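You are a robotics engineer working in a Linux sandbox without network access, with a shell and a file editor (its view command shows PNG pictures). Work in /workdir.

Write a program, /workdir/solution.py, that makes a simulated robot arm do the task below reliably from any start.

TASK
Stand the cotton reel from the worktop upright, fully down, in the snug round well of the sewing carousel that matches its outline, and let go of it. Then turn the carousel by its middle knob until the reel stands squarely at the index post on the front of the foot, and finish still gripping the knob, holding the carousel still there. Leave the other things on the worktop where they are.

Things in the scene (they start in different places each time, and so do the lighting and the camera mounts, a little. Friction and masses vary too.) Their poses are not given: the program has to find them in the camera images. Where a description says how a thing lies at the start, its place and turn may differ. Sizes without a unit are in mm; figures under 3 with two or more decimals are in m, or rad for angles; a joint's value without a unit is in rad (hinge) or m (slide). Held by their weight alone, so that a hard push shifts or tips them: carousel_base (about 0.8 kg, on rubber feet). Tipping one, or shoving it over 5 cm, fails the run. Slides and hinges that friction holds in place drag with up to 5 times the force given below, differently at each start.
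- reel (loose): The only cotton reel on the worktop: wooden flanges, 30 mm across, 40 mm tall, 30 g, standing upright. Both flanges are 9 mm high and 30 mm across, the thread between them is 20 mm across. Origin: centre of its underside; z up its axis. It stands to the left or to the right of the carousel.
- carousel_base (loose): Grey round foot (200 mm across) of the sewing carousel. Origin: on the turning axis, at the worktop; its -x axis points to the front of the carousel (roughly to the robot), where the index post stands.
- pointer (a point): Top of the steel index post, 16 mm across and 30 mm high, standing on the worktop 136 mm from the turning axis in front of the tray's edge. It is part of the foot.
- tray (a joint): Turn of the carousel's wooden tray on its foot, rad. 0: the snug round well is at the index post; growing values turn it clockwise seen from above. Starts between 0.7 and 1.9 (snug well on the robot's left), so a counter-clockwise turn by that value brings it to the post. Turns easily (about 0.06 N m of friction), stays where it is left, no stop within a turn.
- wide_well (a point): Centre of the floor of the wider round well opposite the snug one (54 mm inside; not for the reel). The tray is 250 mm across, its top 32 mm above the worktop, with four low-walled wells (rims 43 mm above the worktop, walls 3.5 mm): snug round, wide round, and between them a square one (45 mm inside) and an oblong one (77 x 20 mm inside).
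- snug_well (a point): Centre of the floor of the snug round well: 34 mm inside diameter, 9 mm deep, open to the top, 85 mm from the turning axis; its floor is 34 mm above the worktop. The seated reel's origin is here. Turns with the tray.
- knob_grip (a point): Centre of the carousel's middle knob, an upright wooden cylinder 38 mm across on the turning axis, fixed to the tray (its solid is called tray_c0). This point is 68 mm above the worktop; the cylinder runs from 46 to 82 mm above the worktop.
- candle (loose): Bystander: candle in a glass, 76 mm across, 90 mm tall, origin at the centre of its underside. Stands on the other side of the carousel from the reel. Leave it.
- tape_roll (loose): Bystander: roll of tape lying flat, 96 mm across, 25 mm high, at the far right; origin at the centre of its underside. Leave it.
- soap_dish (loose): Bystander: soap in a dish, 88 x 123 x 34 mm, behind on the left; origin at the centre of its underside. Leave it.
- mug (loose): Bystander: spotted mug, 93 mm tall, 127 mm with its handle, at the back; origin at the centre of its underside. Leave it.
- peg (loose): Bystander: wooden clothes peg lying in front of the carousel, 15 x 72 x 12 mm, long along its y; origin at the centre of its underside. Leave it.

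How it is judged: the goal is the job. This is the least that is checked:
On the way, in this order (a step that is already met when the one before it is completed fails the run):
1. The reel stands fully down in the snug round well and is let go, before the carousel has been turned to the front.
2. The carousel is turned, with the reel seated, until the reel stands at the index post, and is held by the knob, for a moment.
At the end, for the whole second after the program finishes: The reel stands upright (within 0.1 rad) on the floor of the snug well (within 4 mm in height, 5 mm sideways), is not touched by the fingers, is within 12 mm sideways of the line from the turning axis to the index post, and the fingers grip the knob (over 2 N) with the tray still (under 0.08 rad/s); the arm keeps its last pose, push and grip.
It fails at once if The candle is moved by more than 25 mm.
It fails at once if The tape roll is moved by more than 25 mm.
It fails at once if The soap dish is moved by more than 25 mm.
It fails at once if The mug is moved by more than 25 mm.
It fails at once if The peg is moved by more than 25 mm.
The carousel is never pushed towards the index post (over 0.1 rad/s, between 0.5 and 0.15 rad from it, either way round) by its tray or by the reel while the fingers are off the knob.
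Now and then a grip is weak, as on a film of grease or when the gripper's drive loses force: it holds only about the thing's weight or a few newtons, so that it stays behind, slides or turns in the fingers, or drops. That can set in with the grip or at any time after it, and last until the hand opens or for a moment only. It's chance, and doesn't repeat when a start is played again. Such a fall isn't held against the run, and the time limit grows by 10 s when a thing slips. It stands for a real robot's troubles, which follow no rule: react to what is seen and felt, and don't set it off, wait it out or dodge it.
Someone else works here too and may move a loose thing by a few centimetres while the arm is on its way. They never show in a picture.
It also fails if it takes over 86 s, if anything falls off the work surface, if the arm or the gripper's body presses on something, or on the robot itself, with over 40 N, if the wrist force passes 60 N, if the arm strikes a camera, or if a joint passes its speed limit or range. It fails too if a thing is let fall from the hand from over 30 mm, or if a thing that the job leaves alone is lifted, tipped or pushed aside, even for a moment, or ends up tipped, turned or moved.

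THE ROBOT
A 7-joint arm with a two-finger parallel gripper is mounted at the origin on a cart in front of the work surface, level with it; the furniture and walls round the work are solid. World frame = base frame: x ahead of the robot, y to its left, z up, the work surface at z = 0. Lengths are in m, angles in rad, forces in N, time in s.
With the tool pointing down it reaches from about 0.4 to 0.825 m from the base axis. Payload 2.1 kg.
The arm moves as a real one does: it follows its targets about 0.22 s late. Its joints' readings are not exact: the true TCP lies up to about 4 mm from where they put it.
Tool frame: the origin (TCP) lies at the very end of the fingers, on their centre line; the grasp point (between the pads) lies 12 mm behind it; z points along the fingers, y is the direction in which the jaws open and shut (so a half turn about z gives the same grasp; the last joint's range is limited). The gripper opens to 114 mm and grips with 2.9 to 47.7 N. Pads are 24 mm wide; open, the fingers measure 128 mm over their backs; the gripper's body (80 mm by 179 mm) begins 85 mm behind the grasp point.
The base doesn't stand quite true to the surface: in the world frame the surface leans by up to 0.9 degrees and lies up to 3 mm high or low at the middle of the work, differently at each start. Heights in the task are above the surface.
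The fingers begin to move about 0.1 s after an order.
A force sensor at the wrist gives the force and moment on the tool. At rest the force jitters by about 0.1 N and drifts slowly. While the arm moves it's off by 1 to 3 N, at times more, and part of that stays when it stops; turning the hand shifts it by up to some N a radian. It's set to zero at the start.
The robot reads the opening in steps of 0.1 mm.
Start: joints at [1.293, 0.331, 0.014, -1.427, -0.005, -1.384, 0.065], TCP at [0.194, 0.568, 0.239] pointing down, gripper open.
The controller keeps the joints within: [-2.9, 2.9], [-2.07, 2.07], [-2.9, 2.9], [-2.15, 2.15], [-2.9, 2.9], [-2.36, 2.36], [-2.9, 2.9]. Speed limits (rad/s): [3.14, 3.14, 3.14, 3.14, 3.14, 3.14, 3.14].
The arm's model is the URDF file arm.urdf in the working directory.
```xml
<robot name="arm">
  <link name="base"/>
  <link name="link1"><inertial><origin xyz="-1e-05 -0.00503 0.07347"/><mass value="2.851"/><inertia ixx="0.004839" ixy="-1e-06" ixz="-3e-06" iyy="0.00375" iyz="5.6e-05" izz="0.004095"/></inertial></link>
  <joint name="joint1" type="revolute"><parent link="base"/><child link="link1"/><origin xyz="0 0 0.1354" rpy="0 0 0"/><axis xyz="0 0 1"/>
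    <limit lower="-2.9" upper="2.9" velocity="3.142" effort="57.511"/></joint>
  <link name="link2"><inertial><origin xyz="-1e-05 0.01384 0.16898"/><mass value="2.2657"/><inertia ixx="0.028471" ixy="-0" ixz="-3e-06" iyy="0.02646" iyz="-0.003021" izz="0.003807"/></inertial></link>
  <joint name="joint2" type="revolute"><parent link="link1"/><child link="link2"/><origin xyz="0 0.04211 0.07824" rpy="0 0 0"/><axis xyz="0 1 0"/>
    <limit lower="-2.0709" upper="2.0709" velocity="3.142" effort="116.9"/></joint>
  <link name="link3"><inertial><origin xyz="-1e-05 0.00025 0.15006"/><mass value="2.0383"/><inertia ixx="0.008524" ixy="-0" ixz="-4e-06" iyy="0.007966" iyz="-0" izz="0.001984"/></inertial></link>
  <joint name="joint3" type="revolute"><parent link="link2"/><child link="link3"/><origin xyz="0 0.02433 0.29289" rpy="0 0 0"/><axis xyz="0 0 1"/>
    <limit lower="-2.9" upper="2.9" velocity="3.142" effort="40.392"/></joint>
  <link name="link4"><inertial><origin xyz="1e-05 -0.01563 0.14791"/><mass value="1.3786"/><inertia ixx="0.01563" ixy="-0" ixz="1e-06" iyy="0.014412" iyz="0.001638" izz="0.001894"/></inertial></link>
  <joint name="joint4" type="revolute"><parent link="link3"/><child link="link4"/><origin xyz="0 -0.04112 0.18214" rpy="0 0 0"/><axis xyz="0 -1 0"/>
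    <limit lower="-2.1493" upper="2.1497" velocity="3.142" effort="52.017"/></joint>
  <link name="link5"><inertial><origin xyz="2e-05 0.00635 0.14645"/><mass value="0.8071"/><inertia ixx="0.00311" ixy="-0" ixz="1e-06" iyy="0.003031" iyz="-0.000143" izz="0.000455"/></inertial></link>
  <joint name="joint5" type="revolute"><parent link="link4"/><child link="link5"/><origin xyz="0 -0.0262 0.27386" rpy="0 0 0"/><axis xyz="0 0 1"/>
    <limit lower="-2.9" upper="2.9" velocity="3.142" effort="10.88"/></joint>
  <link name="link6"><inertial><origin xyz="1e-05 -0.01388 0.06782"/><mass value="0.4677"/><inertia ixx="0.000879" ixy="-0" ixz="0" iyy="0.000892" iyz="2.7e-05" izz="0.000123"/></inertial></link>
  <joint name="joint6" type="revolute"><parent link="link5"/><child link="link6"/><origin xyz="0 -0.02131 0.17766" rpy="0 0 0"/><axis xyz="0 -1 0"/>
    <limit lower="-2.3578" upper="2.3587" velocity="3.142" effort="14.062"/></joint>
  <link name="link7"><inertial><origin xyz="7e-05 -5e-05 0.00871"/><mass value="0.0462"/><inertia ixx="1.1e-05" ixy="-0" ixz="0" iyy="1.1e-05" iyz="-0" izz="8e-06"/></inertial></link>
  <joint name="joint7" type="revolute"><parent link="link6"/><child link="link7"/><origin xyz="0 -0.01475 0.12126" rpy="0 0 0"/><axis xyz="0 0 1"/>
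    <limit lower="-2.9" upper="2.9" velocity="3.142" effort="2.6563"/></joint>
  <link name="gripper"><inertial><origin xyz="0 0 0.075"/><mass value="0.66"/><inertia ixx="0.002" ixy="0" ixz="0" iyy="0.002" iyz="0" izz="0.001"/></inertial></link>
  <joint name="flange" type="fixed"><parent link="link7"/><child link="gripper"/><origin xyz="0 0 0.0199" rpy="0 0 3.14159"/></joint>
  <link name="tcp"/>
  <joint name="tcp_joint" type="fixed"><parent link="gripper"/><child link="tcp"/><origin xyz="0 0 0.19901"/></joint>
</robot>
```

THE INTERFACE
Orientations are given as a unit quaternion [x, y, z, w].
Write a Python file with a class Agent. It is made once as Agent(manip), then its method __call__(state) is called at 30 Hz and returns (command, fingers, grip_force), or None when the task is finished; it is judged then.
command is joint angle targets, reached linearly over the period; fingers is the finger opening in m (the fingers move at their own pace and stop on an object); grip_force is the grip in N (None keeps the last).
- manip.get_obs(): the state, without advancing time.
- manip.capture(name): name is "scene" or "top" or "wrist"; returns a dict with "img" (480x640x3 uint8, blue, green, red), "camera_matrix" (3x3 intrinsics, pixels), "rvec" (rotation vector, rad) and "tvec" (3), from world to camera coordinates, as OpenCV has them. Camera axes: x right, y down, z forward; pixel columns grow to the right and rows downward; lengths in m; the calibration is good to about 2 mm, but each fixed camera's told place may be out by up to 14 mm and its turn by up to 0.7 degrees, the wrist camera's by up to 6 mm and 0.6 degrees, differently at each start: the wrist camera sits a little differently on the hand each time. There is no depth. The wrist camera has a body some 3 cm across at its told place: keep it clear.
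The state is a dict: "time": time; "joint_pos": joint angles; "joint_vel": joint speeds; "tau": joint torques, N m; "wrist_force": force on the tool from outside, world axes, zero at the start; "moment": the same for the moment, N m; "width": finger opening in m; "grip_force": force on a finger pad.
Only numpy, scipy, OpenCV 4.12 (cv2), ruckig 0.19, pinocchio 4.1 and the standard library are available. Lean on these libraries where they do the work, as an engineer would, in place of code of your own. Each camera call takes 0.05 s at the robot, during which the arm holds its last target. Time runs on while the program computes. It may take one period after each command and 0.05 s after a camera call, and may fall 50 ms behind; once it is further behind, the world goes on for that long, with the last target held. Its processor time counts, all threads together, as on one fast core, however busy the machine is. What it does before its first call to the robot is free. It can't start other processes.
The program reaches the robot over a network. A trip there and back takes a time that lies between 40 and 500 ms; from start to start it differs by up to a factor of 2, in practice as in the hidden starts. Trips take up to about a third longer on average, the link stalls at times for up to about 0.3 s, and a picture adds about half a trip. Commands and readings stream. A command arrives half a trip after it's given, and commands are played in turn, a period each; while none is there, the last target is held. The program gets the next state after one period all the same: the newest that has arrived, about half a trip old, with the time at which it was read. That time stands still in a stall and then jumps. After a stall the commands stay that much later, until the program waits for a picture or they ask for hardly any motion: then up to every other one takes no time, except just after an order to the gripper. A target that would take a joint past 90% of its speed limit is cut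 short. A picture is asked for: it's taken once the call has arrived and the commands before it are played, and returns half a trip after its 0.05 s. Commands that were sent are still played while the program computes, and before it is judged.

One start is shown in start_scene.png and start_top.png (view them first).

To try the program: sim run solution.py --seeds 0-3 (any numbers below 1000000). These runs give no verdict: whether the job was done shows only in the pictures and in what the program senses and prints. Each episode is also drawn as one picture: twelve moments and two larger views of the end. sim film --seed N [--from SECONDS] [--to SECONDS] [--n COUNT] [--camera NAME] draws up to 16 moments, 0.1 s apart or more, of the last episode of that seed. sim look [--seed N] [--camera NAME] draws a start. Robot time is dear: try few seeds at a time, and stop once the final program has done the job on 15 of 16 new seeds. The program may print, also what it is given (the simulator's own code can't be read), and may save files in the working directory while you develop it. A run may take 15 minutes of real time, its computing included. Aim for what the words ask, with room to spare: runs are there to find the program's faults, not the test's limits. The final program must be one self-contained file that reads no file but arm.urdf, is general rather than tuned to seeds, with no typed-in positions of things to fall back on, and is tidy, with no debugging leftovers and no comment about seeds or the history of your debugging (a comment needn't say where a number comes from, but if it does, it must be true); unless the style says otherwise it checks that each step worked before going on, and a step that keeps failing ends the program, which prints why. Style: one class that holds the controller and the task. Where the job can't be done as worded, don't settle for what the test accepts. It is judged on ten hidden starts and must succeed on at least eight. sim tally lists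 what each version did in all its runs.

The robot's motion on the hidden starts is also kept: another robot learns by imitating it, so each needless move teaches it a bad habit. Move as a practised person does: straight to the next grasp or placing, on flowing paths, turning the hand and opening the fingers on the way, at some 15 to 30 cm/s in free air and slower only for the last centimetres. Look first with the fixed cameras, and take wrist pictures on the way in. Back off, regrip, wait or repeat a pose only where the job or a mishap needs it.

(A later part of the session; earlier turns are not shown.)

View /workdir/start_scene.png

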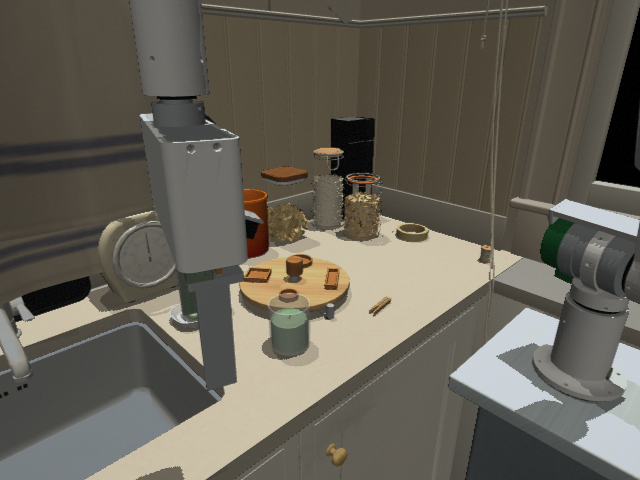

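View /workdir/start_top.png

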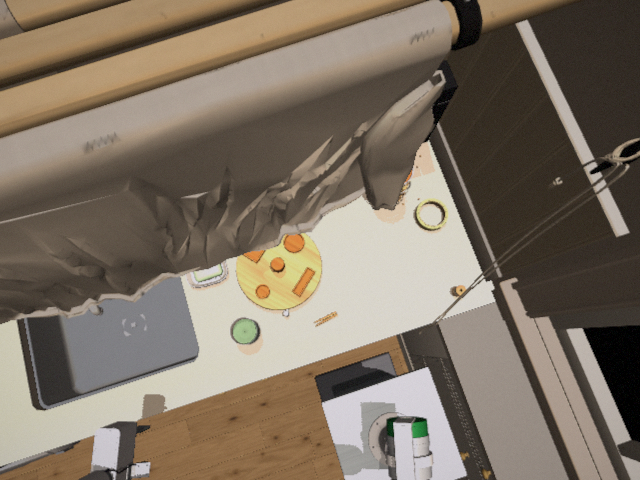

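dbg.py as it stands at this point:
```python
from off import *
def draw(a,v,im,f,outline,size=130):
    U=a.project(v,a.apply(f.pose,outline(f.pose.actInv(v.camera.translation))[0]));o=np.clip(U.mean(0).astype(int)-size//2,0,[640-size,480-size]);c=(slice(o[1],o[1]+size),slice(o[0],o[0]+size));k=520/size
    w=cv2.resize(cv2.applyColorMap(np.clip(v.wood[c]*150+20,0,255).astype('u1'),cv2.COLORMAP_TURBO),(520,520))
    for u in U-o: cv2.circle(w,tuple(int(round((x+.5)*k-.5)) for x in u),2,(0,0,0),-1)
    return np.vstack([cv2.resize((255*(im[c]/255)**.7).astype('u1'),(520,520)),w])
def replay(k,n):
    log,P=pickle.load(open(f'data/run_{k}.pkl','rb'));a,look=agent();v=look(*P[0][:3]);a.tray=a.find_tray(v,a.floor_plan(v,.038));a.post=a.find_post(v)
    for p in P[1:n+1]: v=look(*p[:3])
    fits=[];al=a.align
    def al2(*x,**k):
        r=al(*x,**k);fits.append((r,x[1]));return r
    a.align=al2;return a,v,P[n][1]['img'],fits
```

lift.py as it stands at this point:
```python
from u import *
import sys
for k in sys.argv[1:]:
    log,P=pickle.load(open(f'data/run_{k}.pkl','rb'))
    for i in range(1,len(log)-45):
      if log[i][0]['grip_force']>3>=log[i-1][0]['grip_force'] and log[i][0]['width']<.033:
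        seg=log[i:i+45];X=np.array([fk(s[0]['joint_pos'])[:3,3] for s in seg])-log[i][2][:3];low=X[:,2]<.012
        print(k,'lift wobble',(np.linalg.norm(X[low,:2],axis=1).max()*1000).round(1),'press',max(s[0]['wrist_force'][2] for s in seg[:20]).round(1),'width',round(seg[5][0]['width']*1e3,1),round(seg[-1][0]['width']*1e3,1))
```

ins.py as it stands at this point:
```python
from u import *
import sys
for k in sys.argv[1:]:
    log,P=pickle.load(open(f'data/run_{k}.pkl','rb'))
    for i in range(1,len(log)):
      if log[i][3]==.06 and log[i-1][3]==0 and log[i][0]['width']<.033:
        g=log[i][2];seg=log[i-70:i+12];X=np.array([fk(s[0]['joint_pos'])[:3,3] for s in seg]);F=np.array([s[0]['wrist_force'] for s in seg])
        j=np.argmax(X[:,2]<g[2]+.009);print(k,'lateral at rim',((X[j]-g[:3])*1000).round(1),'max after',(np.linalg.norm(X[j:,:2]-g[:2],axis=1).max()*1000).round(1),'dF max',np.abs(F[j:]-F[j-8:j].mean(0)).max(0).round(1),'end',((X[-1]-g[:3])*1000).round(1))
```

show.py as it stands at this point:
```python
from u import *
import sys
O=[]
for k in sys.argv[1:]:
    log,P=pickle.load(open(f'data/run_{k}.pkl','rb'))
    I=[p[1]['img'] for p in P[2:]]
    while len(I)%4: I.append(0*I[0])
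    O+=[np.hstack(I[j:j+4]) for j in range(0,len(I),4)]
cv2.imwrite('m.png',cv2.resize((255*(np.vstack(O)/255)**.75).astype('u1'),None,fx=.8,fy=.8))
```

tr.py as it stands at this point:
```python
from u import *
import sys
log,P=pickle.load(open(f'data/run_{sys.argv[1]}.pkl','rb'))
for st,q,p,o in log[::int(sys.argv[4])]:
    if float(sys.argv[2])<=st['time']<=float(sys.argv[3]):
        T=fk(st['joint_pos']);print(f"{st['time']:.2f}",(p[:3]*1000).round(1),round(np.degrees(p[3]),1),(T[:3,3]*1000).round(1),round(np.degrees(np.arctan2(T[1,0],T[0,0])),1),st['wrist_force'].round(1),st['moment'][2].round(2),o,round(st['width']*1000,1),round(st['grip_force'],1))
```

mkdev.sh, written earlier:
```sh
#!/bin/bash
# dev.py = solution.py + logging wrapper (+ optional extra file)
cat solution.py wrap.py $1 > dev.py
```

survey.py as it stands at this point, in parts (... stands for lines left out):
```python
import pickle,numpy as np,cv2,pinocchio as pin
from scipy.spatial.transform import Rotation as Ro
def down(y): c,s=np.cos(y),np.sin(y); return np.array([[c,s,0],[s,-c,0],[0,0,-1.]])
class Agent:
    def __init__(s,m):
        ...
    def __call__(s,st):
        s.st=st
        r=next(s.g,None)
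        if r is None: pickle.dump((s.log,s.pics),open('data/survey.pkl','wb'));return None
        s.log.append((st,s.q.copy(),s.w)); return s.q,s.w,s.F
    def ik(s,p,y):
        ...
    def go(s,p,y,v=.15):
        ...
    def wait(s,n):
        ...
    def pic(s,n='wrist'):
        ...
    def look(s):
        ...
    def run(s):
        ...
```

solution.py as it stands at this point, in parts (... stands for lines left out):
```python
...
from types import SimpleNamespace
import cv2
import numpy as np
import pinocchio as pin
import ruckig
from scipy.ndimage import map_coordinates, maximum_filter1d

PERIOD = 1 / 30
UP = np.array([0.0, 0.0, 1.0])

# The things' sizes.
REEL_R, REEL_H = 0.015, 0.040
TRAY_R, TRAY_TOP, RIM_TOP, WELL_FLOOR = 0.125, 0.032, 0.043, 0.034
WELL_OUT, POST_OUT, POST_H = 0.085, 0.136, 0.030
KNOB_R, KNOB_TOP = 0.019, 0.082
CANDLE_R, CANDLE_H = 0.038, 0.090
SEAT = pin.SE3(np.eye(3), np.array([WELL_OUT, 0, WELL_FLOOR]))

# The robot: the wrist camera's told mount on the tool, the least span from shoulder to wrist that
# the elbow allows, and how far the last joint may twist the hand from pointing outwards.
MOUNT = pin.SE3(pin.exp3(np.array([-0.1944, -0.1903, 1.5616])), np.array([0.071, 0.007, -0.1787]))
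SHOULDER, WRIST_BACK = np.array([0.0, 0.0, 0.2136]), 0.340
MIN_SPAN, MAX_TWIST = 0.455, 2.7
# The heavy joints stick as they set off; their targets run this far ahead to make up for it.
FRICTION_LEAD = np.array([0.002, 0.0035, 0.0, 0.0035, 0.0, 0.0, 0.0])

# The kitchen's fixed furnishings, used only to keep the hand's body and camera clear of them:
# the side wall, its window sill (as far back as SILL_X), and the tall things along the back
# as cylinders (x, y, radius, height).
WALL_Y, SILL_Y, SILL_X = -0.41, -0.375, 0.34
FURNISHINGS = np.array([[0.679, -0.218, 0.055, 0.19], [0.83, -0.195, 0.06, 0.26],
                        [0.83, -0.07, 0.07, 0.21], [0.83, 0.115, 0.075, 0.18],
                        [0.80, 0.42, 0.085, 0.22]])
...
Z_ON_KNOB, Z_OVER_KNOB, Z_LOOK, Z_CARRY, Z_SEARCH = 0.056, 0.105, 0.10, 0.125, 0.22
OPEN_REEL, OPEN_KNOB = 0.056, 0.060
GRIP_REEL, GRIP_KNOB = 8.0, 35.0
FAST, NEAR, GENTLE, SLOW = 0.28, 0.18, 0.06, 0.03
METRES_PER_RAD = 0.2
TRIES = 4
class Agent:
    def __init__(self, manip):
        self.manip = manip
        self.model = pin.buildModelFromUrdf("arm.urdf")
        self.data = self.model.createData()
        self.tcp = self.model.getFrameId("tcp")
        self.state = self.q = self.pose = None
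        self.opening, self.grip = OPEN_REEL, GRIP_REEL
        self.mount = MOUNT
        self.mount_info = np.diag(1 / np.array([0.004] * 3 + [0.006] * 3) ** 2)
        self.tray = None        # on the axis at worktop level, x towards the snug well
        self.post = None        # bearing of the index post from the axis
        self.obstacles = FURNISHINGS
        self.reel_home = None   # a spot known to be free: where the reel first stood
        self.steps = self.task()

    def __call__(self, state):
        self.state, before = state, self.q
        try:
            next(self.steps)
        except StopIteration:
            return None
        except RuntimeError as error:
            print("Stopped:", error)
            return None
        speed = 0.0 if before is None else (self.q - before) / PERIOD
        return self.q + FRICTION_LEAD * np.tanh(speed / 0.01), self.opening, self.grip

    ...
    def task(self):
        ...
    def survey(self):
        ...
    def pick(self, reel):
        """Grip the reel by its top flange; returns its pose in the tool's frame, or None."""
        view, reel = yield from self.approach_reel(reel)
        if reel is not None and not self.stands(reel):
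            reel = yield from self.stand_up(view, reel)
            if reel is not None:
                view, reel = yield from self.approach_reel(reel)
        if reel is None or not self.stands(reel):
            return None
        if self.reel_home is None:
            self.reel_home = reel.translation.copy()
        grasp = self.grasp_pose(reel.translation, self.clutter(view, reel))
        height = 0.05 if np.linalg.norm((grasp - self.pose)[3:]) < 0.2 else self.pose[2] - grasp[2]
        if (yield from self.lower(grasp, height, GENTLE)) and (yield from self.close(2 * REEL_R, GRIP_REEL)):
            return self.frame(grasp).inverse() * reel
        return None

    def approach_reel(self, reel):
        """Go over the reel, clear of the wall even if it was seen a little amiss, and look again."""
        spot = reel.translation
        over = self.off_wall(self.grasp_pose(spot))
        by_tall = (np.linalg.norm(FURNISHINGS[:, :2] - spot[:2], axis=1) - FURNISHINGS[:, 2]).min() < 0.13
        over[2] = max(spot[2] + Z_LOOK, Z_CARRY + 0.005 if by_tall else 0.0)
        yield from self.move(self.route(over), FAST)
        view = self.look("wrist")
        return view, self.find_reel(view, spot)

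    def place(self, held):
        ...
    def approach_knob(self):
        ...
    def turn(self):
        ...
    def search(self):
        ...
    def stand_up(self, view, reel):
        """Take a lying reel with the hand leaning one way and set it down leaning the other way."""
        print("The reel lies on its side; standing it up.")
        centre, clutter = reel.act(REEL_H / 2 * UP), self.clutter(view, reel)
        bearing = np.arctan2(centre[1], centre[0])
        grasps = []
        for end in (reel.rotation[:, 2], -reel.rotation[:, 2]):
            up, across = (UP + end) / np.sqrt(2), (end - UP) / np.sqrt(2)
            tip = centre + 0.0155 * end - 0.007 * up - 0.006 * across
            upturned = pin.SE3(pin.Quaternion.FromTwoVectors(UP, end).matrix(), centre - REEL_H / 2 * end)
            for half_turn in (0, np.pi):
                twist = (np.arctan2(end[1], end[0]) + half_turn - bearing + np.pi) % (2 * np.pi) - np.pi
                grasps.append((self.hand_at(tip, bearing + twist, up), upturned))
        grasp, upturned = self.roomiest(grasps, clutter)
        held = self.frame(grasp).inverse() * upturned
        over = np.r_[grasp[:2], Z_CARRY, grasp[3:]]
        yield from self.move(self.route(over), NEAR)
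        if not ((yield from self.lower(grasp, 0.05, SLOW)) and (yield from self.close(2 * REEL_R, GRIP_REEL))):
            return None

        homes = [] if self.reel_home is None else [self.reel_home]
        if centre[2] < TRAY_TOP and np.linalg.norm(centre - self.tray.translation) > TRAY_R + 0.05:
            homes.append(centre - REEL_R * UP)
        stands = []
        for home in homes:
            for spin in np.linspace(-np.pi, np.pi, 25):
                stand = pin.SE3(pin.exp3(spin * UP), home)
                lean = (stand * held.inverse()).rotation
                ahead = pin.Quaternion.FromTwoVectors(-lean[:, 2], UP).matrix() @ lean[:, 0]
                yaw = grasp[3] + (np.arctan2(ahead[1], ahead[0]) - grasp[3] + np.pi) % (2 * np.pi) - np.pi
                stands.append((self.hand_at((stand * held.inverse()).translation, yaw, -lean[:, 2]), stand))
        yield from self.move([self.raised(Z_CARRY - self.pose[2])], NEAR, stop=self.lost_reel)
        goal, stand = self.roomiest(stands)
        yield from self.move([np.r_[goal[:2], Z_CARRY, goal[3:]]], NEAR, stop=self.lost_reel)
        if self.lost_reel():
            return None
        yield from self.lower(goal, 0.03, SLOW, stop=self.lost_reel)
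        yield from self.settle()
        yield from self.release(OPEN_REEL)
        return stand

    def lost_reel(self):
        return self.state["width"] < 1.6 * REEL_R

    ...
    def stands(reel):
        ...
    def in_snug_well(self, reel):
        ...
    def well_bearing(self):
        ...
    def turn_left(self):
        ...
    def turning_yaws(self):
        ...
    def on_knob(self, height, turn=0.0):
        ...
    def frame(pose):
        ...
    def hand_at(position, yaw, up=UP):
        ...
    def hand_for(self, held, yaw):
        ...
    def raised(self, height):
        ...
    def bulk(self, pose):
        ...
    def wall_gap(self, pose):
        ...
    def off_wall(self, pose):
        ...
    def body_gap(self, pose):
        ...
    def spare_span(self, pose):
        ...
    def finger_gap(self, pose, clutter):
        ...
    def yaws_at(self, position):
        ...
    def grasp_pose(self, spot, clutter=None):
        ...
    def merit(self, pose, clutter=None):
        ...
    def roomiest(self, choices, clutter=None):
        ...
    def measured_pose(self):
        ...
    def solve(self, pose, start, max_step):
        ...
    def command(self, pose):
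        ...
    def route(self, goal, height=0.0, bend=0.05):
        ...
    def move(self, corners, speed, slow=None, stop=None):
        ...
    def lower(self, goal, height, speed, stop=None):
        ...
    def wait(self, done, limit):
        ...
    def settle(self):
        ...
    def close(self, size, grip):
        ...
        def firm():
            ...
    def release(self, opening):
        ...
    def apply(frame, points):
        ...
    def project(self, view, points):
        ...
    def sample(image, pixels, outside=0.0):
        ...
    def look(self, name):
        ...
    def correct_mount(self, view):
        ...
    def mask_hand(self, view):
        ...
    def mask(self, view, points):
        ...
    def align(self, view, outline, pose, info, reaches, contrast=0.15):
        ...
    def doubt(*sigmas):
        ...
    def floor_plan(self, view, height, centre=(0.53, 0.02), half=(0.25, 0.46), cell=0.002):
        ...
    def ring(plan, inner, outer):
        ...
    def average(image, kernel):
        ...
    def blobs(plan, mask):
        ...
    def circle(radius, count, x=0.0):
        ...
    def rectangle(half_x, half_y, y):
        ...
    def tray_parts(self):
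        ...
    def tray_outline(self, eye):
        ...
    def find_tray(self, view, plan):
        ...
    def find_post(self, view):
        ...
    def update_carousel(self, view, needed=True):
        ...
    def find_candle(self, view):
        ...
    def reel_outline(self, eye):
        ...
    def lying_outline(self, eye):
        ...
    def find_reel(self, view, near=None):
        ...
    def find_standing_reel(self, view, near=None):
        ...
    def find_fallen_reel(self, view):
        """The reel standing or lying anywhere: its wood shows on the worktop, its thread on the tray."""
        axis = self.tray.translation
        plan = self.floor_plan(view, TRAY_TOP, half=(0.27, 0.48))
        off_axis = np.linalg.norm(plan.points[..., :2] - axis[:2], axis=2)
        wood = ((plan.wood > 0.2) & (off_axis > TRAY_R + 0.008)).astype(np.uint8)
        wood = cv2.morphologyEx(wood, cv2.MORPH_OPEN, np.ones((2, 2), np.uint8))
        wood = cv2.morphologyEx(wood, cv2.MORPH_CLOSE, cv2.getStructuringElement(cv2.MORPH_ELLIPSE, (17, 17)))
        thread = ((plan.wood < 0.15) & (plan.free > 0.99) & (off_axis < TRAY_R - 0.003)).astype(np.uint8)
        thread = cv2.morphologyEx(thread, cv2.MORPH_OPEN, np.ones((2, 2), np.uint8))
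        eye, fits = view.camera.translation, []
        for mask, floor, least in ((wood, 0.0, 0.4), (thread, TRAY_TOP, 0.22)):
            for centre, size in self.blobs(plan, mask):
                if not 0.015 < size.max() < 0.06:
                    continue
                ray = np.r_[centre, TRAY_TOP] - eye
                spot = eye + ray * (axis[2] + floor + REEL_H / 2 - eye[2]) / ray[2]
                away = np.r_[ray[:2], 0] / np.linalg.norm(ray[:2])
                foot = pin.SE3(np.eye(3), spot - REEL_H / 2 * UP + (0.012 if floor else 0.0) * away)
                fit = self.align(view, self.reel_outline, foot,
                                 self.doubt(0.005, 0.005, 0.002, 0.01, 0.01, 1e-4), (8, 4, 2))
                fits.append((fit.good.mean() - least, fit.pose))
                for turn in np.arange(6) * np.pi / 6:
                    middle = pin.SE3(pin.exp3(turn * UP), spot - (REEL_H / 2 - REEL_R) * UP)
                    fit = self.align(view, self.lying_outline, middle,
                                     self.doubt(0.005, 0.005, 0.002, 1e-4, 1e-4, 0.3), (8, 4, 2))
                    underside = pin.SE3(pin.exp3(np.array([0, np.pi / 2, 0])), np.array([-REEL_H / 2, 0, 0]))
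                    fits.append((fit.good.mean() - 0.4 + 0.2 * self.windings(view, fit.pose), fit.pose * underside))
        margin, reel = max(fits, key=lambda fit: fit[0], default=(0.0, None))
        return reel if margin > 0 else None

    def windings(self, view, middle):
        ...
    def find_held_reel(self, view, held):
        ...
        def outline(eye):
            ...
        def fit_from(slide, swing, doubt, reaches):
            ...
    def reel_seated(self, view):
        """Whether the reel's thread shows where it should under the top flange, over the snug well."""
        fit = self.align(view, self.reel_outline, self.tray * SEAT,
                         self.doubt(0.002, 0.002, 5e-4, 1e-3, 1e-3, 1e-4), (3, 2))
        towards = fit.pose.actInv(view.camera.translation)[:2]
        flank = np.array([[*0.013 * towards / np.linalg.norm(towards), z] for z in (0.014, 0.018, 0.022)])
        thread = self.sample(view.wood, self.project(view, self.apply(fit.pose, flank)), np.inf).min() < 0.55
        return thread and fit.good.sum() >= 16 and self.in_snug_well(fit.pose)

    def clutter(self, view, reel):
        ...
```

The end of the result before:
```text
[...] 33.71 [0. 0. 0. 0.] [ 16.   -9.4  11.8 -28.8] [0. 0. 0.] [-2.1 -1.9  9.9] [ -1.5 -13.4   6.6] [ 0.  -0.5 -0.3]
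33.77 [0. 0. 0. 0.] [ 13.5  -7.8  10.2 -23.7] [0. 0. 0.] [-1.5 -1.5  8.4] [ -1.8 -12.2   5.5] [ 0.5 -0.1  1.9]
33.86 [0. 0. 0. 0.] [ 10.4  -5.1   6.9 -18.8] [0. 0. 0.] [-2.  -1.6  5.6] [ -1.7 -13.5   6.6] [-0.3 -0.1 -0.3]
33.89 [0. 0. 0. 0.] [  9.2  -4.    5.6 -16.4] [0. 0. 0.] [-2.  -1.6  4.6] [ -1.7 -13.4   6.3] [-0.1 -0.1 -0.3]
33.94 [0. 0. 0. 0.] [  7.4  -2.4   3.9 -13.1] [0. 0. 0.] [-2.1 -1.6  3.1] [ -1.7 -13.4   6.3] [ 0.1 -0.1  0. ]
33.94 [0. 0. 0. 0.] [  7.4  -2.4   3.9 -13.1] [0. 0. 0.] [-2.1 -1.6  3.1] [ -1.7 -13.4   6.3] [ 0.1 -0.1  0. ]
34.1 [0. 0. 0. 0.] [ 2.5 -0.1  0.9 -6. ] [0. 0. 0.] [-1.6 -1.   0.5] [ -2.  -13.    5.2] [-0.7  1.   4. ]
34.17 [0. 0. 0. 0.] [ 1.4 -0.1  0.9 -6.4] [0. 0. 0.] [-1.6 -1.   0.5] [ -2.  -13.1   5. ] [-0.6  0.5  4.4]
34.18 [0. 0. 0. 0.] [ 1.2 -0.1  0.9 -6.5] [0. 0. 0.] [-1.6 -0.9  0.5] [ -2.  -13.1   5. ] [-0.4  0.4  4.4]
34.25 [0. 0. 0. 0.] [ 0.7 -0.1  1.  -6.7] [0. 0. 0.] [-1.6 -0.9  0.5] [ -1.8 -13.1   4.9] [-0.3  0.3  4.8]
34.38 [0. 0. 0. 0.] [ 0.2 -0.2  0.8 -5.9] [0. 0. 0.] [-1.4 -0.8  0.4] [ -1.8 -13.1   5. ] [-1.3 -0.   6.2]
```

```bash
cd /workdir; cat edh.py > ed.py; cat >> ed.py <<'E'
rep("# The heavy joints stick as they set off; their targets run this far ahead to make up for it.\nFRICTION_LEAD = np.array([0.002, 0.0035, 0.0, 0.0035, 0.0, 0.0, 0.0])",
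"# Shoulder and elbow stick as a lift begins, which would drag the reel; their targets get a head start.\nHEAD_START, HEAD_START_TIME = np.array([0.0, 0.004, 0.0, 0.004, 0.0, 0.0, 0.0]), 0.6")
rep("        return self.q + FRICTION_LEAD * np.tanh(speed / 0.01), self.opening, self.grip","""        lead = HEAD_START * np.tanh(speed / 0.01) * min(1.0, 2 * self.lifting / HEAD_START_TIME)
        self.lifting = max(0.0, self.lifting - PERIOD)
        return self.q + lead, self.opening, self.grip""")
rep("        self.mount = MOUNT\n","        self.lifting = 0.0      # time for which the head start still acts\n        self.mount = MOUNT\n")
rep("        if (yield from self.lower(grasp, height, GENTLE)) and (yield from self.close(2 * REEL_R, GRIP_REEL)):\n","        if (yield from self.take(grasp, height, GENTLE)):\n")
rep("        if not ((yield from self.lower(grasp, 0.05, SLOW)) and (yield from self.close(2 * REEL_R, GRIP_REEL))):\n","        if not (yield from self.take(grasp, 0.05, SLOW)):\n")
rep("    def approach_reel(",'''    def take(self, grasp, height, speed):
        """Come down on the reel and grip it, ready to lift."""
        if not ((yield from self.lower(grasp, height, speed)) and (yield from self.close(REEL_IN_PADS, GRIP_REEL))):
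            return False
        self.lifting = HEAD_START_TIME
        return True

    def approach_reel(''')
rep("REEL_R, REEL_H = 0.015, 0.040\n","REEL_R, REEL_H = 0.015, 0.040\nREEL_IN_PADS = 0.028    # the opening read when the soft pads hold the reel\n")
rep("< 1.6 * REEL_R","< REEL_IN_PADS - 0.005")
rep("""        thread = ((plan.wood < 0.15) & (plan.free > 0.99) & (off_axis < TRAY_R - 0.003)).astype(np.uint8)
        thread = cv2.morphologyEx(thread, cv2.MORPH_OPEN, np.ones((2, 2), np.uint8))
""","""        thread = (plan.wood < 0.24) & (plan.free > 0.99) & (off_axis < TRAY_R - 0.003) & (off_axis > KNOB_R)
""")
rep("if not 0.015 < size.max() < 0.06:","if not 0.011 < size.max() < 0.06:")
open('solution.py','w').write(s)
E
python3 ed.py; python3 -c "
from dbg import *
import glob
for n in (4,5,6,7,8):
  a,v,im,fits=replay(10916,n);a.update_carousel(v,False);print(ps(a.find_fallen_reel(v)))
for k in (1737,28771,31067,42181,52989,60545,85389):
  a,v,im,fits=replay(k,4);a.update_carousel(v,False);r=a.find_reel(v);print(k,ps(r),r is not None and a.in_snug_well(r))
log,P=pickle.load(open('data/survey.pkl','rb'));a,look=agent();look('wrist',*P[0][:2]);a.tray=pin.SE3(np.eye(3),np.array([.58,.12,0]));a.post=3
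for i in (8,10,12,14,16,18,20,22): v=look('wrist',*P[i][:2]);a.update_carousel(v,False);print(ps(a.find_fallen_reel(v)))
"; cat solution.py | sed -n 1,330p
```

```text
([478.5, 129.0, 27.9], [0.1, -0.4, -0.0])
([478.8, 129.0, 28.3], [0.6, -0.3, -0.0])
None
None
None
1737 None False
28771 None False
31067 None False
42181 None False
52989 ([564.3, 116.2, 30.2], [-0.0, 0.2, -0.0]) False
60545 None False
85389 ([568.9, 127.4, 31.8], [0.2, 0.3, 0.0]) True
([474.8, 364.3, 3.5], [-0.0, 0.0, -0.0])
None
None
None
([474.6, 366.4, 0.4], [0.1, -0.0, -0.0])
None
None
None
"""Seat the cotton reel in the carousel's snug well, then turn it to the index post.

Vision works on log(red / blue), which ignores shadows and tells worktop, pale wood, dark wood
and steel apart. A template search finds a thing roughly; its outline is then fitted to the edges.
The fingers' own outline, fitted in the same way, corrects the wrist camera's mount.

A hand pose is [x, y, z, yaw, lean about x, lean about y] of the TCP, pointing down when upright.
"""
from types import SimpleNamespace

import cv2
import numpy as np
import pinocchio as pin
import ruckig
from scipy.ndimage import map_coordinates, maximum_filter1d

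PERIOD = 1 / 30
UP = np.array([0.0, 0.0, 1.0])

# The things' sizes.
REEL_R, REEL_H = 0.015, 0.040
REEL_IN_PADS = 0.028    # the opening read when the soft pads hold the reel
TRAY_R, TRAY_TOP, RIM_TOP, WELL_FLOOR = 0.125, 0.032, 0.043, 0.034
WELL_OUT, POST_OUT, POST_H = 0.085, 0.136, 0.030
KNOB_R, KNOB_TOP = 0.019, 0.082
CANDLE_R, CANDLE_H = 0.038, 0.090
SEAT = pin.SE3(np.eye(3), np.array([WELL_OUT, 0, WELL_FLOOR]))

# The robot: the wrist camera's told mount on the tool, the least span from shoulder to wrist that
# the elbow allows, and how far the last joint may twist the hand from pointing outwards.
MOUNT = pin.SE3(pin.exp3(np.array([-0.1944, -0.1903, 1.5616])), np.array([0.071, 0.007, -0.1787]))
SHOULDER, WRIST_BACK = np.array([0.0, 0.0, 0.2136]), 0.340
MIN_SPAN, MAX_TWIST = 0.455, 2.7
# Shoulder and elbow stick as a lift begins, which would drag the reel; their targets get a head start.
HEAD_START, HEAD_START_TIME = np.array([0.0, 0.004, 0.0, 0.004, 0.0, 0.0, 0.0]), 0.6

# The kitchen's fixed furnishings, used only to keep the hand's body and camera clear of them:
# the side wall, its window sill (as far back as SILL_X), and the tall things along the back
# as cylinders (x, y, radius, height).
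WALL_Y, SILL_Y, SILL_X = -0.41, -0.375, 0.34
FURNISHINGS = np.array([[0.679, -0.218, 0.055, 0.19], [0.83, -0.195, 0.06, 0.26],
                        [0.83, -0.07, 0.07, 0.21], [0.83, 0.115, 0.075, 0.18],
                        [0.80, 0.42, 0.085, 0.22]])

# Fingertip heights, openings, grips and speeds.
Z_ON_KNOB, Z_OVER_KNOB, Z_LOOK, Z_CARRY, Z_SEARCH = 0.056, 0.105, 0.10, 0.125, 0.22
OPEN_REEL, OPEN_KNOB = 0.056, 0.060
GRIP_REEL, GRIP_KNOB = 8.0, 35.0
FAST, NEAR, GENTLE, SLOW = 0.28, 0.18, 0.06, 0.03
METRES_PER_RAD = 0.2
TRIES = 4


class Agent:
    def __init__(self, manip):
        self.manip = manip
        self.model = pin.buildModelFromUrdf("arm.urdf")
        self.data = self.model.createData()
        self.tcp = self.model.getFrameId("tcp")
        self.state = self.q = self.pose = None
        self.opening, self.grip = OPEN_REEL, GRIP_REEL
        self.lifting = 0.0      # time for which the head start still acts
        self.mount = MOUNT
        self.mount_info = np.diag(1 / np.array([0.004] * 3 + [0.006] * 3) ** 2)
        self.tray = None        # on the axis at worktop level, x towards the snug well
        self.post = None        # bearing of the index post from the axis
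        self.obstacles = FURNISHINGS
        self.reel_home = None   # a spot known to be free: where the reel first stood
        self.steps = self.task()

    def __call__(self, state):
        self.state, before = state, self.q
        try:
            next(self.steps)
        except StopIteration:
            return None
        except RuntimeError as error:
            print("Stopped:", error)
            return None
        speed = 0.0 if before is None else (self.q - before) / PERIOD
        lead = HEAD_START * np.tanh(speed / 0.01) * min(1.0, 2 * self.lifting / HEAD_START_TIME)
        self.lifting = max(0.0, self.lifting - PERIOD)
        return self.q + lead, self.opening, self.grip

    # ------------------------------------------------------------------ the task

    def task(self):
        self.q = np.array(self.state["joint_pos"])
        self.pose = self.measured_pose()
        reel = self.survey()
        for _ in range(TRIES + 2):
            if reel is None:
                reel = yield from self.search()
            placed = self.in_snug_well(reel)
            if not placed:
                held = yield from self.pick(reel)
                placed = held is not None and (yield from self.place(held))
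            if placed and (yield from self.approach_knob()):
                break
            reel = None
        else:
            raise RuntimeError("the reel could not be seated in the snug well")
        yield from self.turn()

    def survey(self):
        """Find the carousel, and the reel if it shows, from where the arm starts."""
        top = self.look("top")
        self.look("wrist")
        self.tray = self.find_tray(top, self.floor_plan(top, TRAY_TOP + 0.006))
        if self.tray is None:
            raise RuntimeError("the top camera does not show the carousel")
        self.post = self.find_post(top)
        knob = [*self.tray.translation[:2], KNOB_R + 0.015, KNOB_TOP]
        self.obstacles = np.vstack([FURNISHINGS, knob, *self.find_candle(top)])
        return self.find_standing_reel(top)

    def pick(self, reel):
        """Grip the reel by its top flange; returns its pose in the tool's frame, or None."""
        view, reel = yield from self.approach_reel(reel)
        if reel is not None and not self.stands(reel):
            reel = yield from self.stand_up(view, reel)
            if reel is not None:
                view, reel = yield from self.approach_reel(reel)
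        if reel is None or not self.stands(reel):
            return None
        if self.reel_home is None:
            self.reel_home = reel.translation.copy()
        grasp = self.grasp_pose(reel.translation, self.clutter(view, reel))
        height = 0.05 if np.linalg.norm((grasp - self.pose)[3:]) < 0.2 else self.pose[2] - grasp[2]
        if (yield from self.take(grasp, height, GENTLE)):
            return self.frame(grasp).inverse() * reel
        return None

    def take(self, grasp, height, speed):
        """Come down on the reel and grip it, ready to lift."""
        if not ((yield from self.lower(grasp, height, speed)) and (yield from self.close(REEL_IN_PADS, GRIP_REEL))):
            return False
        self.lifting = HEAD_START_TIME
        return True

    def approach_reel(self, reel):
        """Go over the reel, clear of the wall even if it was seen a little amiss, and look again."""
        spot = reel.translation
        over = self.off_wall(self.grasp_pose(spot))
        by_tall = (np.linalg.norm(FURNISHINGS[:, :2] - spot[:2], axis=1) - FURNISHINGS[:, 2]).min() < 0.13
        over[2] = max(spot[2] + Z_LOOK, Z_CARRY + 0.005 if by_tall else 0.0)
        yield from self.move(self.route(over), FAST)
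        view = self.look("wrist")
        return view, self.find_reel(view, spot)

    def place(self, held):
        """Carry the reel to the snug well, stand it in it and let go; False if it is lost."""
        yaws = self.turning_yaws()
        over = max((self.hand_for(held, yaw) for yaw in [np.clip(self.pose[3], yaws[0], yaws[-1]), *yaws]), key=self.merit)
        over[2] += 0.028
        # The pause is low, so that a reel slipping on the way down cannot get under shut fingers.
        yield from self.move(self.route(over, Z_CARRY), FAST, stop=self.lost_reel)
        for _ in range(TRIES):
            if self.lost_reel():
                return False
            view = self.look("wrist")
            held = self.find_held_reel(view, held)
            self.update_carousel(view)
            goal = self.hand_for(held, self.pose[3])
            yield from self.lower(goal, max(0.02, self.pose[2] - goal[2]), SLOW, stop=self.lost_reel)
            yield from self.settle()
            if self.lost_reel():
                return False
            if self.measured_pose()[2] < goal[2] + 0.004:
                yield from self.release(OPEN_KNOB)
                return True
            print("The reel caught on the rim; lifting it for another look.")
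            yield from self.move([self.raised(0.02)], NEAR)
        raise RuntimeError("the reel keeps catching on the well's rim")

    def approach_knob(self):
        """Go over the knob; True if the reel is seen seated from there."""
        self.opening = OPEN_KNOB
        over = self.on_knob(Z_OVER_KNOB)
        yaws = self.turning_yaws()
        if not yaws[0] - 0.1 < over[3] < yaws[-1] + 0.1:
            over[3] = np.clip(over[3], yaws[0], yaws[-1])
        yield from self.move(self.route(over, bend=0.025), NEAR)
        view = self.look("wrist")
        self.update_carousel(view)
        return self.reel_seated(view)

    def turn(self):
        """Turn the reel to the post by the knob, and keep hold."""
        if not (yield from self.lower(self.on_knob(Z_ON_KNOB), 0.04, GENTLE)):
            raise RuntimeError("the fingers met something on their way to the knob")
        for _ in range(TRIES + 2):
            if not (yield from self.close(2 * KNOB_R, GRIP_KNOB)):
                raise RuntimeError("the fingers get no hold of the knob")
            turned = self.pose + self.turn_left() * np.eye(6)[3]
            yield from self.move([turned], NEAR)
            yield from self.settle()
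            view = self.look("wrist")
            self.update_carousel(view)
            if not self.reel_seated(view):
                raise RuntimeError("the reel is no longer in its well")
            if self.post is None:
                raise RuntimeError("the index post is nowhere to be seen")
            left, firm = self.turn_left(), self.state["grip_force"] > GRIP_KNOB / 2
            if firm and abs(left) < 0.04:
                print(f"Done: the well is {abs(left) * WELL_OUT * 1000:.1f} mm off the line to the post.")
                return
            if not firm or abs(left) > 0.1:
                print("The grip on the knob slipped; taking a fresh one.")
                yield from self.release(OPEN_KNOB)
                back = min(0.0, self.turning_yaws()[-1] - self.pose[3])
                yield from self.move([self.on_knob(Z_ON_KNOB, back)], FAST)
        raise RuntimeError("the knob keeps slipping in the fingers")

    def search(self):
        """Look for a lost reel: from here, from above where it was lost, then round the carousel."""
        print("Looking for the reel.")
        lost_at = self.measured_pose()[:2]
        yield from self.release(OPEN_REEL)
        front = self.tray.translation[:2] - [0.08, 0]
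        around = sorted((front + [0, side] for side in (0.28, 0, -0.28)), key=lambda p: np.linalg.norm(p - lost_at))
        places = [[*self.pose[:2], max(self.pose[2], Z_LOOK)]] + [[*p, Z_SEARCH] for p in [lost_at] + around]
        for place in places:
            over = max((self.hand_at(place, yaw) for yaw in self.yaws_at(place)), key=self.merit)
            yield from self.move(self.route(self.off_wall(over)), FAST)
            yield from self.wait(lambda: self.state["width"] > OPEN_REEL - 0.001, 1.0)
            view = self.look("wrist")
            self.update_carousel(view, needed=False)
            reel = self.find_reel(view)
            if reel is not None:
                return reel
        raise RuntimeError("the reel is nowhere to be seen")

    def stand_up(self, view, reel):
        """Take a lying reel with the hand leaning one way and set it down leaning the other way."""
        print("The reel lies on its side; standing it up.")
        centre, clutter = reel.act(REEL_H / 2 * UP), self.clutter(view, reel)
        bearing = np.arctan2(centre[1], centre[0])
        grasps = []
        for end in (reel.rotation[:, 2], -reel.rotation[:, 2]):
            up, across = (UP + end) / np.sqrt(2), (end - UP) / np.sqrt(2)
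            tip = centre + 0.0155 * end - 0.007 * up - 0.006 * across
            upturned = pin.SE3(pin.Quaternion.FromTwoVectors(UP, end).matrix(), centre - REEL_H / 2 * end)
            for half_turn in (0, np.pi):
                twist = (np.arctan2(end[1], end[0]) + half_turn - bearing + np.pi) % (2 * np.pi) - np.pi
                grasps.append((self.hand_at(tip, bearing + twist, up), upturned))
        grasp, upturned = self.roomiest(grasps, clutter)
        held = self.frame(grasp).inverse() * upturned
        over = np.r_[grasp[:2], Z_CARRY, grasp[3:]]
        yield from self.move(self.route(over), NEAR)
        if not (yield from self.take(grasp, 0.05, SLOW)):
            return None

        homes = [] if self.reel_home is None else [self.reel_home]
        if centre[2] < TRAY_TOP and np.linalg.norm(centre - self.tray.translation) > TRAY_R + 0.05:
            homes.append(centre - REEL_R * UP)
        stands = []
        for home in homes:
            for spin in np.linspace(-np.pi, np.pi, 25):
                stand = pin.SE3(pin.exp3(spin * UP), home)
                lean = (stand * held.inverse()).rotation
                ahead = pin.Quaternion.FromTwoVectors(-lean[:, 2], UP).matrix() @ lean[:, 0]
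                yaw = grasp[3] + (np.arctan2(ahead[1], ahead[0]) - grasp[3] + np.pi) % (2 * np.pi) - np.pi
                stands.append((self.hand_at((stand * held.inverse()).translation, yaw, -lean[:, 2]), stand))
        yield from self.move([self.raised(Z_CARRY - self.pose[2])], NEAR, stop=self.lost_reel)
        goal, stand = self.roomiest(stands)
        yield from self.move([np.r_[goal[:2], Z_CARRY, goal[3:]]], NEAR, stop=self.lost_reel)
        if self.lost_reel():
            return None
        yield from self.lower(goal, 0.03, SLOW, stop=self.lost_reel)
        yield from self.settle()
        yield from self.release(OPEN_REEL)
        return stand

    def lost_reel(self):
        return self.state["width"] < REEL_IN_PADS - 0.005

    @staticmethod
    def stands(reel):
        return reel.rotation[2, 2] > 0.8

    def in_snug_well(self, reel):
        return self.stands(reel) and np.linalg.norm((self.tray * SEAT).actInv(reel.translation)[:2]) < 0.004

    def well_bearing(self):
        return np.arctan2(self.tray.rotation[1, 0], self.tray.rotation[0, 0]) % (2 * np.pi)

    def turn_left(self):
        """Counter-clockwise turn that brings the snug well to the post, or to the front until it is seen."""
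        return (np.pi if self.post is None else self.post) - self.well_bearing()

    def turning_yaws(self):
        """Yaws from which the last joint can do the whole turn and end with the post in view."""
        x, y, _ = self.tray.translation
        last = min(self.well_bearing() - 0.6, np.arctan2(y, x) + MAX_TWIST - self.turn_left())
        return np.linspace(self.well_bearing() - 1.9, last, 20)

    def on_knob(self, height, turn=0.0):
        return self.hand_at(self.tray.act(height * UP), self.pose[3] + turn, self.tray.rotation[:, 2])

    # ------------------------------------------------------------------ hand poses and clearance

    @staticmethod
    def frame(pose):
        down = pin.exp3(pose[3] * UP) @ np.diag([1.0, -1.0, -1.0])
        return pin.SE3(pin.exp3(np.r_[pose[4:], 0]) @ down, np.array(pose[:3]))

    @staticmethod
    def hand_at(position, yaw, up=UP):
        lean = pin.log3(pin.Quaternion.FromTwoVectors(UP, up).matrix())
        return np.r_[position, yaw, lean[:2]]

    def hand_for(self, held, yaw):
        """Hand pose that stands the held reel on the floor of the snug well."""
        seat, hand = self.tray * SEAT, self.frame(self.hand_at(np.zeros(3), yaw)).rotation
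        right = pin.Quaternion.FromTwoVectors(hand @ held.rotation[:, 2], seat.rotation[:, 2]).matrix()
        goal = self.hand_at(np.zeros(3), yaw, -(right @ hand)[:, 2])
        goal[:3] = seat.translation - self.frame(goal).act(held.translation)
        return goal

    def raised(self, height):
        return self.pose + np.r_[height * UP, 0, 0, 0]

    def bulk(self, pose):
        """Points over the gripper's body, the camera and the wrist."""
        body = [(x, y, z) for x in (-0.04, 0, 0.04) for y in np.linspace(-0.09, 0.09, 9) for z in (-0.093, -0.14)]
        camera = [(x, y, -0.16) for x in (0.06, 0.09) for y in (-0.012, 0.026)]
        wrist = [(x, y, z) for x in (-0.04, 0.04) for y in (-0.04, 0.04) for z in (-0.2, -0.28, -0.38)]
        return self.apply(self.frame(pose), np.array(body + camera + wrist))
```

```bash
cd /workdir; cat edh.py > ed.py; cat >> ed.py <<'E'
rep("""            reel = self.find_reel(view)
            if reel is not None:""","""            reel = self.tray * SEAT if self.reel_seated(view) else self.find_reel(view)
            if reel is not None:""")
rep("""        if not (yield from self.lower(self.on_knob(Z_ON_KNOB), 0.04, GENTLE)):
            raise RuntimeError("the fingers met something on their way to the knob")
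""","""        for _ in range(TRIES):
            if (yield from self.lower(self.on_knob(Z_ON_KNOB), 0.04, GENTLE)):
                break
            yield from self.approach_knob()
        else:
            raise RuntimeError("the fingers keep meeting something on their way to the knob")
""")
rep("""        over = max((self.hand_for(held, yaw) for yaw in [np.clip(self.pose[3], yaws[0], yaws[-1]), *yaws]), key=self.merit)
""","""        yaws = [np.clip(self.pose[3], yaws[0], yaws[-1]), *yaws]
        over = max((self.hand_for(held, yaw) for yaw in yaws), key=self.merit)
""")
rep("""        return self.sample(view.wood""" if 0 else """np.inf).min() < 0.55""","""1.0).min() < 0.55""")
rep("""        places = [[*self.pose[:2], max(self.pose[2], Z_LOOK)]] + [[*p, Z_SEARCH] for p in [lost_at] + around]
""","""        places = [[*p, Z_SEARCH] for p in around]
        if self.reel_home is not None or self.pose[2] < Z_SEARCH:
            places = [[*self.pose[:2], max(self.pose[2], Z_LOOK)], [*lost_at, Z_SEARCH]] + places
""")
rep("""        if self.reel_home is not None or self.pose[2] < Z_SEARCH:""","""        if self.pose[2] < Z_SEARCH - 0.01:""")
open('solution.py','w').write(s)
E
python3 ed.py; cat > mishap2.py <<'E'

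_lower=_A.lower;_close=_A.close
def _l(s,goal,height,speed,stop=None):
    if speed==SLOW and not getattr(s,'_d',0):
        s._d=1;yield from s.move([np.r_[goal[:2],s.pose[2]-.004,goal[3:]]],NEAR);yield from s.settle();s.opening=.036;yield from s.wait(lambda:False,.4);s.opening=0.;yield from s.wait(s.lost_reel,1.);return False
    return (yield from _lower(s,goal,height,speed,stop))
def _c(s,size,grip):
    r=yield from _close(s,size,grip)
    if grip>20 and not getattr(s,'_k',0): s._k=1;s.grip=2.9
    return r
Agent.lower=_l;Agent.close=_c
E
F='find_post\|cpu [0-9][0-9]ms\|fits\|grasp_pose'
./mkdev.sh mishap.py; echo "MODE='tray'" >> dev.py; sim run dev.py --seeds 11 | grep -v "$F"; ./mkdev.sh mishap2.py; sim run dev.py --seeds 7 | grep -v "$F"; python3 lift.py 10916; python3 ins.py 10916 2>/dev/null
```

```text
seed 11: ran (27.23 s, 0.38 s of it while the program computed)
  peaks (forces smoothed over 0.04 s; joint_speed as a share of its limit): {'wrist_N': 11.59, 'joint_speed': 0.27}
  printed:
        find_tray ([529.3, 85.4, -0.0], [0.0, 0.0, 111.0])
      t=0.00 cpu 144ms
        find_reel ([427.0, 357.1, -9.6], [-0.1, -0.3, 0.0])
        find_tray ([547.0, 86.9, -4.5], [-0.1, 0.1, 110.8])
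    Looking for the reel.
        find_tray ([546.8, 87.7, -4.2], [-0.1, 0.1, 110.8])
        reel_seated False
        find_reel ([478.5, 128.5, 27.9], [0.1, -0.3, -0.0])
      t=11.05 cpu 246ms
        find_reel ([478.6, 128.7, 27.8], [0.1, -0.3, -0.0])
      t=12.18 cpu 174ms
        find_held_reel ([1.3, 3.3, 19.8], [176.0, 0.6, -0.0])
        find_tray ([546.6, 88.1, -5.3], [-0.1, -0.1, 110.8])
        find_tray ([547.1, 87.4, -5.1], [-0.3, 0.2, 110.8])
        reel_seated True
        find_tray ([546.5, 87.8, -5.2], [0.0, 0.1, 160.4])
        reel_seated True
    Done: the well is 0.7 mm off the line to the post.
    log 10916 end 25.0667 grip 35.0 F [-0.7  0.4 10.9]
seed 11 drawn, picture: /workdir/pics/film_31_11.png
1 run
seed 7: ran (21.08 s, 0.13 s of it while the program computed)
  peaks (forces smoothed over 0.04 s; joint_speed as a share of its limit): {'wrist_N': 6.1, 'joint_speed': 0.27}
  printed:
        find_tray ([594.5, 89.6, 0.0], [-0.0, -0.0, 108.7])
      t=0.00 cpu 125ms
        find_reel ([382.8, -294.7, -6.9], [0.8, -0.3, -0.0])
      t=4.60 cpu 124ms
        find_held_reel ([1.2, -0.2, 18.6], [-179.8, 1.2, 0.0])
        find_tray ([591.3, 92.7, 0.9], [-0.6, -1.1, 108.2])
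    Looking for the reel.
        find_tray ([591.1, 92.5, 1.1], [-0.4, -1.1, 108.2])
        reel_seated True
        find_tray ([591.6, 92.3, 0.5], [-0.8, -0.7, 108.3])
        reel_seated True
        find_tray ([582.7, 98.2, 0.6], [-0.5, -0.8, 109.9])
        reel_seated False
    Stopped: the reel is no longer in its well
    log 30517 end 19.275 grip 2.9 F [-0.4 -1.2 -5.5]
seed 7 drawn, picture: /workdir/pics/film_32_7.png
1 run
10916 lift wobble 2.3 press 2.8 width 27.0 27.0
10916 lift wobble 1.7 press 1.3 width 26.9 26.6
10916 lift wobble 55.7 press 0.2 width 26.6 26.6
10916 lateral at rim [1.1 0.5 8.7] max after 1.2 dF max [0.3 0.5 7.6] end [0.5 0.1 2.3]
```

```bash
cd /workdir; python3 show.py 30517; python3 tr.py 30517 15 19.5 5; python3 -c "
from dbg import *
a,v,im,fits=replay(30517,6);a.update_carousel(v);print(ps(a.tray),[(f.good.sum(),f.seen.sum()) for f,_ in fits]);fits.clear();print(a.reel_seated(v),fits[0][0].good.sum(),ps(fits[0][0].pose),ps(a.tray*S.SEAT))"
```

View /workdir/m.png

```text
15.33 [591.1  90.9  99.8] 71.3 [590.7  93.  106.2] 71.5 [ 0.  -0.3 -0.2] 0.01 0.06 60.0 0.0
15.49 [591.1  91.3  83.7] 71.3 [590.9  91.7 106.1] 71.4 [ 0.1  0.1 -0.1] 0.0 0.06 60.0 0.0
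15.68 [591.1  91.4  72.8] 71.3 [591.5  90.5 105.5] 71.3 [-0.2  0.1 -0.1] 0.0 0.06 60.0 0.0
15.85 [591.1  91.4  62.8] 71.3 [593.3  90.5  96.9] 71.2 [0.1 0.3 0.2] -0.0 0.06 60.0 0.0
16.01 [591.1  91.4  56.6] 71.3 [591.9  90.9  83.8] 71.2 [-0.7  0.3  0. ] 0.01 0.06 60.0 0.0
16.18 [591.1  91.4  56.5] 71.3 [591.5  91.2  72. ] 71.2 [ 0.1  0.  -0.1] 0.02 0.0 60.0 0.0
16.32 [591.1  91.4  56.5] 71.3 [591.3  91.1  63.6] 71.2 [-0.  -0.3 -0.5] 0.0 0.0 60.0 0.0
16.48 [591.1  91.4  56.5] 71.3 [591.1  91.3  58.6] 71.3 [ 0.1 -0.2 -0.3] -0.01 0.0 59.9 0.0
16.65 [591.1  91.4  56.5] 71.3 [591.2  91.4  57.1] 71.3 [ 0.1  0.1 -0.1] -0.0 0.0 41.0 0.0
16.82 [591.1  91.4  56.5] 72.4 [591.2  91.4  57. ] 71.3 [ 0.  -0.   0.8] -0.01 0.0 37.4 35.0
17.01 [591.1  91.4  56.5] 78.3 [591.2  91.5  56.9] 71.2 [0.3 0.1 1.5] 0.0 0.0 37.8 2.9
17.17 [591.1  91.4  56.5] 86.8 [591.2  91.5  56.9] 71.2 [ 0.1 -0.   2. ] -0.01 0.0 37.8 2.9
17.33 [591.1  91.4  56.5] 95.4 [591.1  91.3  56.7] 73.1 [-0.1  0.2  3.7] -0.06 0.0 37.8 2.9
17.51 [591.1  91.4  56.5] 104.0 [591.1  91.2  55.3] 79.1 [-0.2  0.2  3.8] -0.06 0.0 37.8 2.9
17.68 [591.1  91.4  56.5] 112.6 [591.   91.2  54.2] 86.8 [ 0.1 -0.4  2.9] -0.09 0.0 37.8 2.9
17.82 [591.1  91.4  56.5] 121.2 [591.   91.1  53.7] 93.9 [ 0.4 -0.1  1.3] -0.09 0.0 37.8 2.9
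18.00 [591.1  91.4  56.5] 128.9 [591.2  90.2  53.3] 103.2 [ 1.1 -0.1  1.6] -0.1 0.0 37.8 2.9
18.18 [591.1  91.4  56.5] 132.0 [592.4  87.6  53.3] 112.2 [ 2.1 -0.3 -0.7] -0.1 0.0 37.8 2.9
18.34 [591.1  91.4  56.5] 132.1 [593.5  85.7  53.4] 120.7 [ 2.1  0.  -0.7] -0.13 0.0 37.8 2.9
18.47 [591.1  91.4  56.5] 132.1 [593.6  84.9  53.4] 125.9 [ 2.2  0.1 -0.9] -0.13 0.0 37.8 2.9
18.68 [591.1  91.4  56.5] 132.1 [593.3  84.9  53.5] 130.4 [ 2.4 -0.1 -2. ] -0.12 0.0 37.8 2.9
18.84 [591.1  91.4  56.5] 132.1 [590.2  86.5  53.5] 131.4 [ 1.2 -0.7 -4.4] -0.05 0.0 37.8 2.9
18.97 [591.1  91.4  56.5] 132.1 [588.8  88.6  53.8] 131.7 [-0.3 -1.3 -5.5] 0.0 0.0 37.8 2.9
19.18 [591.1  91.4  56.5] 132.1 [588.3  90.3  54.9] 132.0 [-0.2 -1.  -5.8] 0.01 0.0 37.8 2.9
([582.7, 98.2, 0.6], [-0.5, -0.8, 109.9]) [(np.int64(72), np.int64(79)), (np.int64(209), np.int64(229))]
False 4 ([553.2, 177.4, 35.8], [-0.5, -0.8, 109.9]) ([553.7, 177.6, 35.9], [-0.5, -0.8, 109.9])
```

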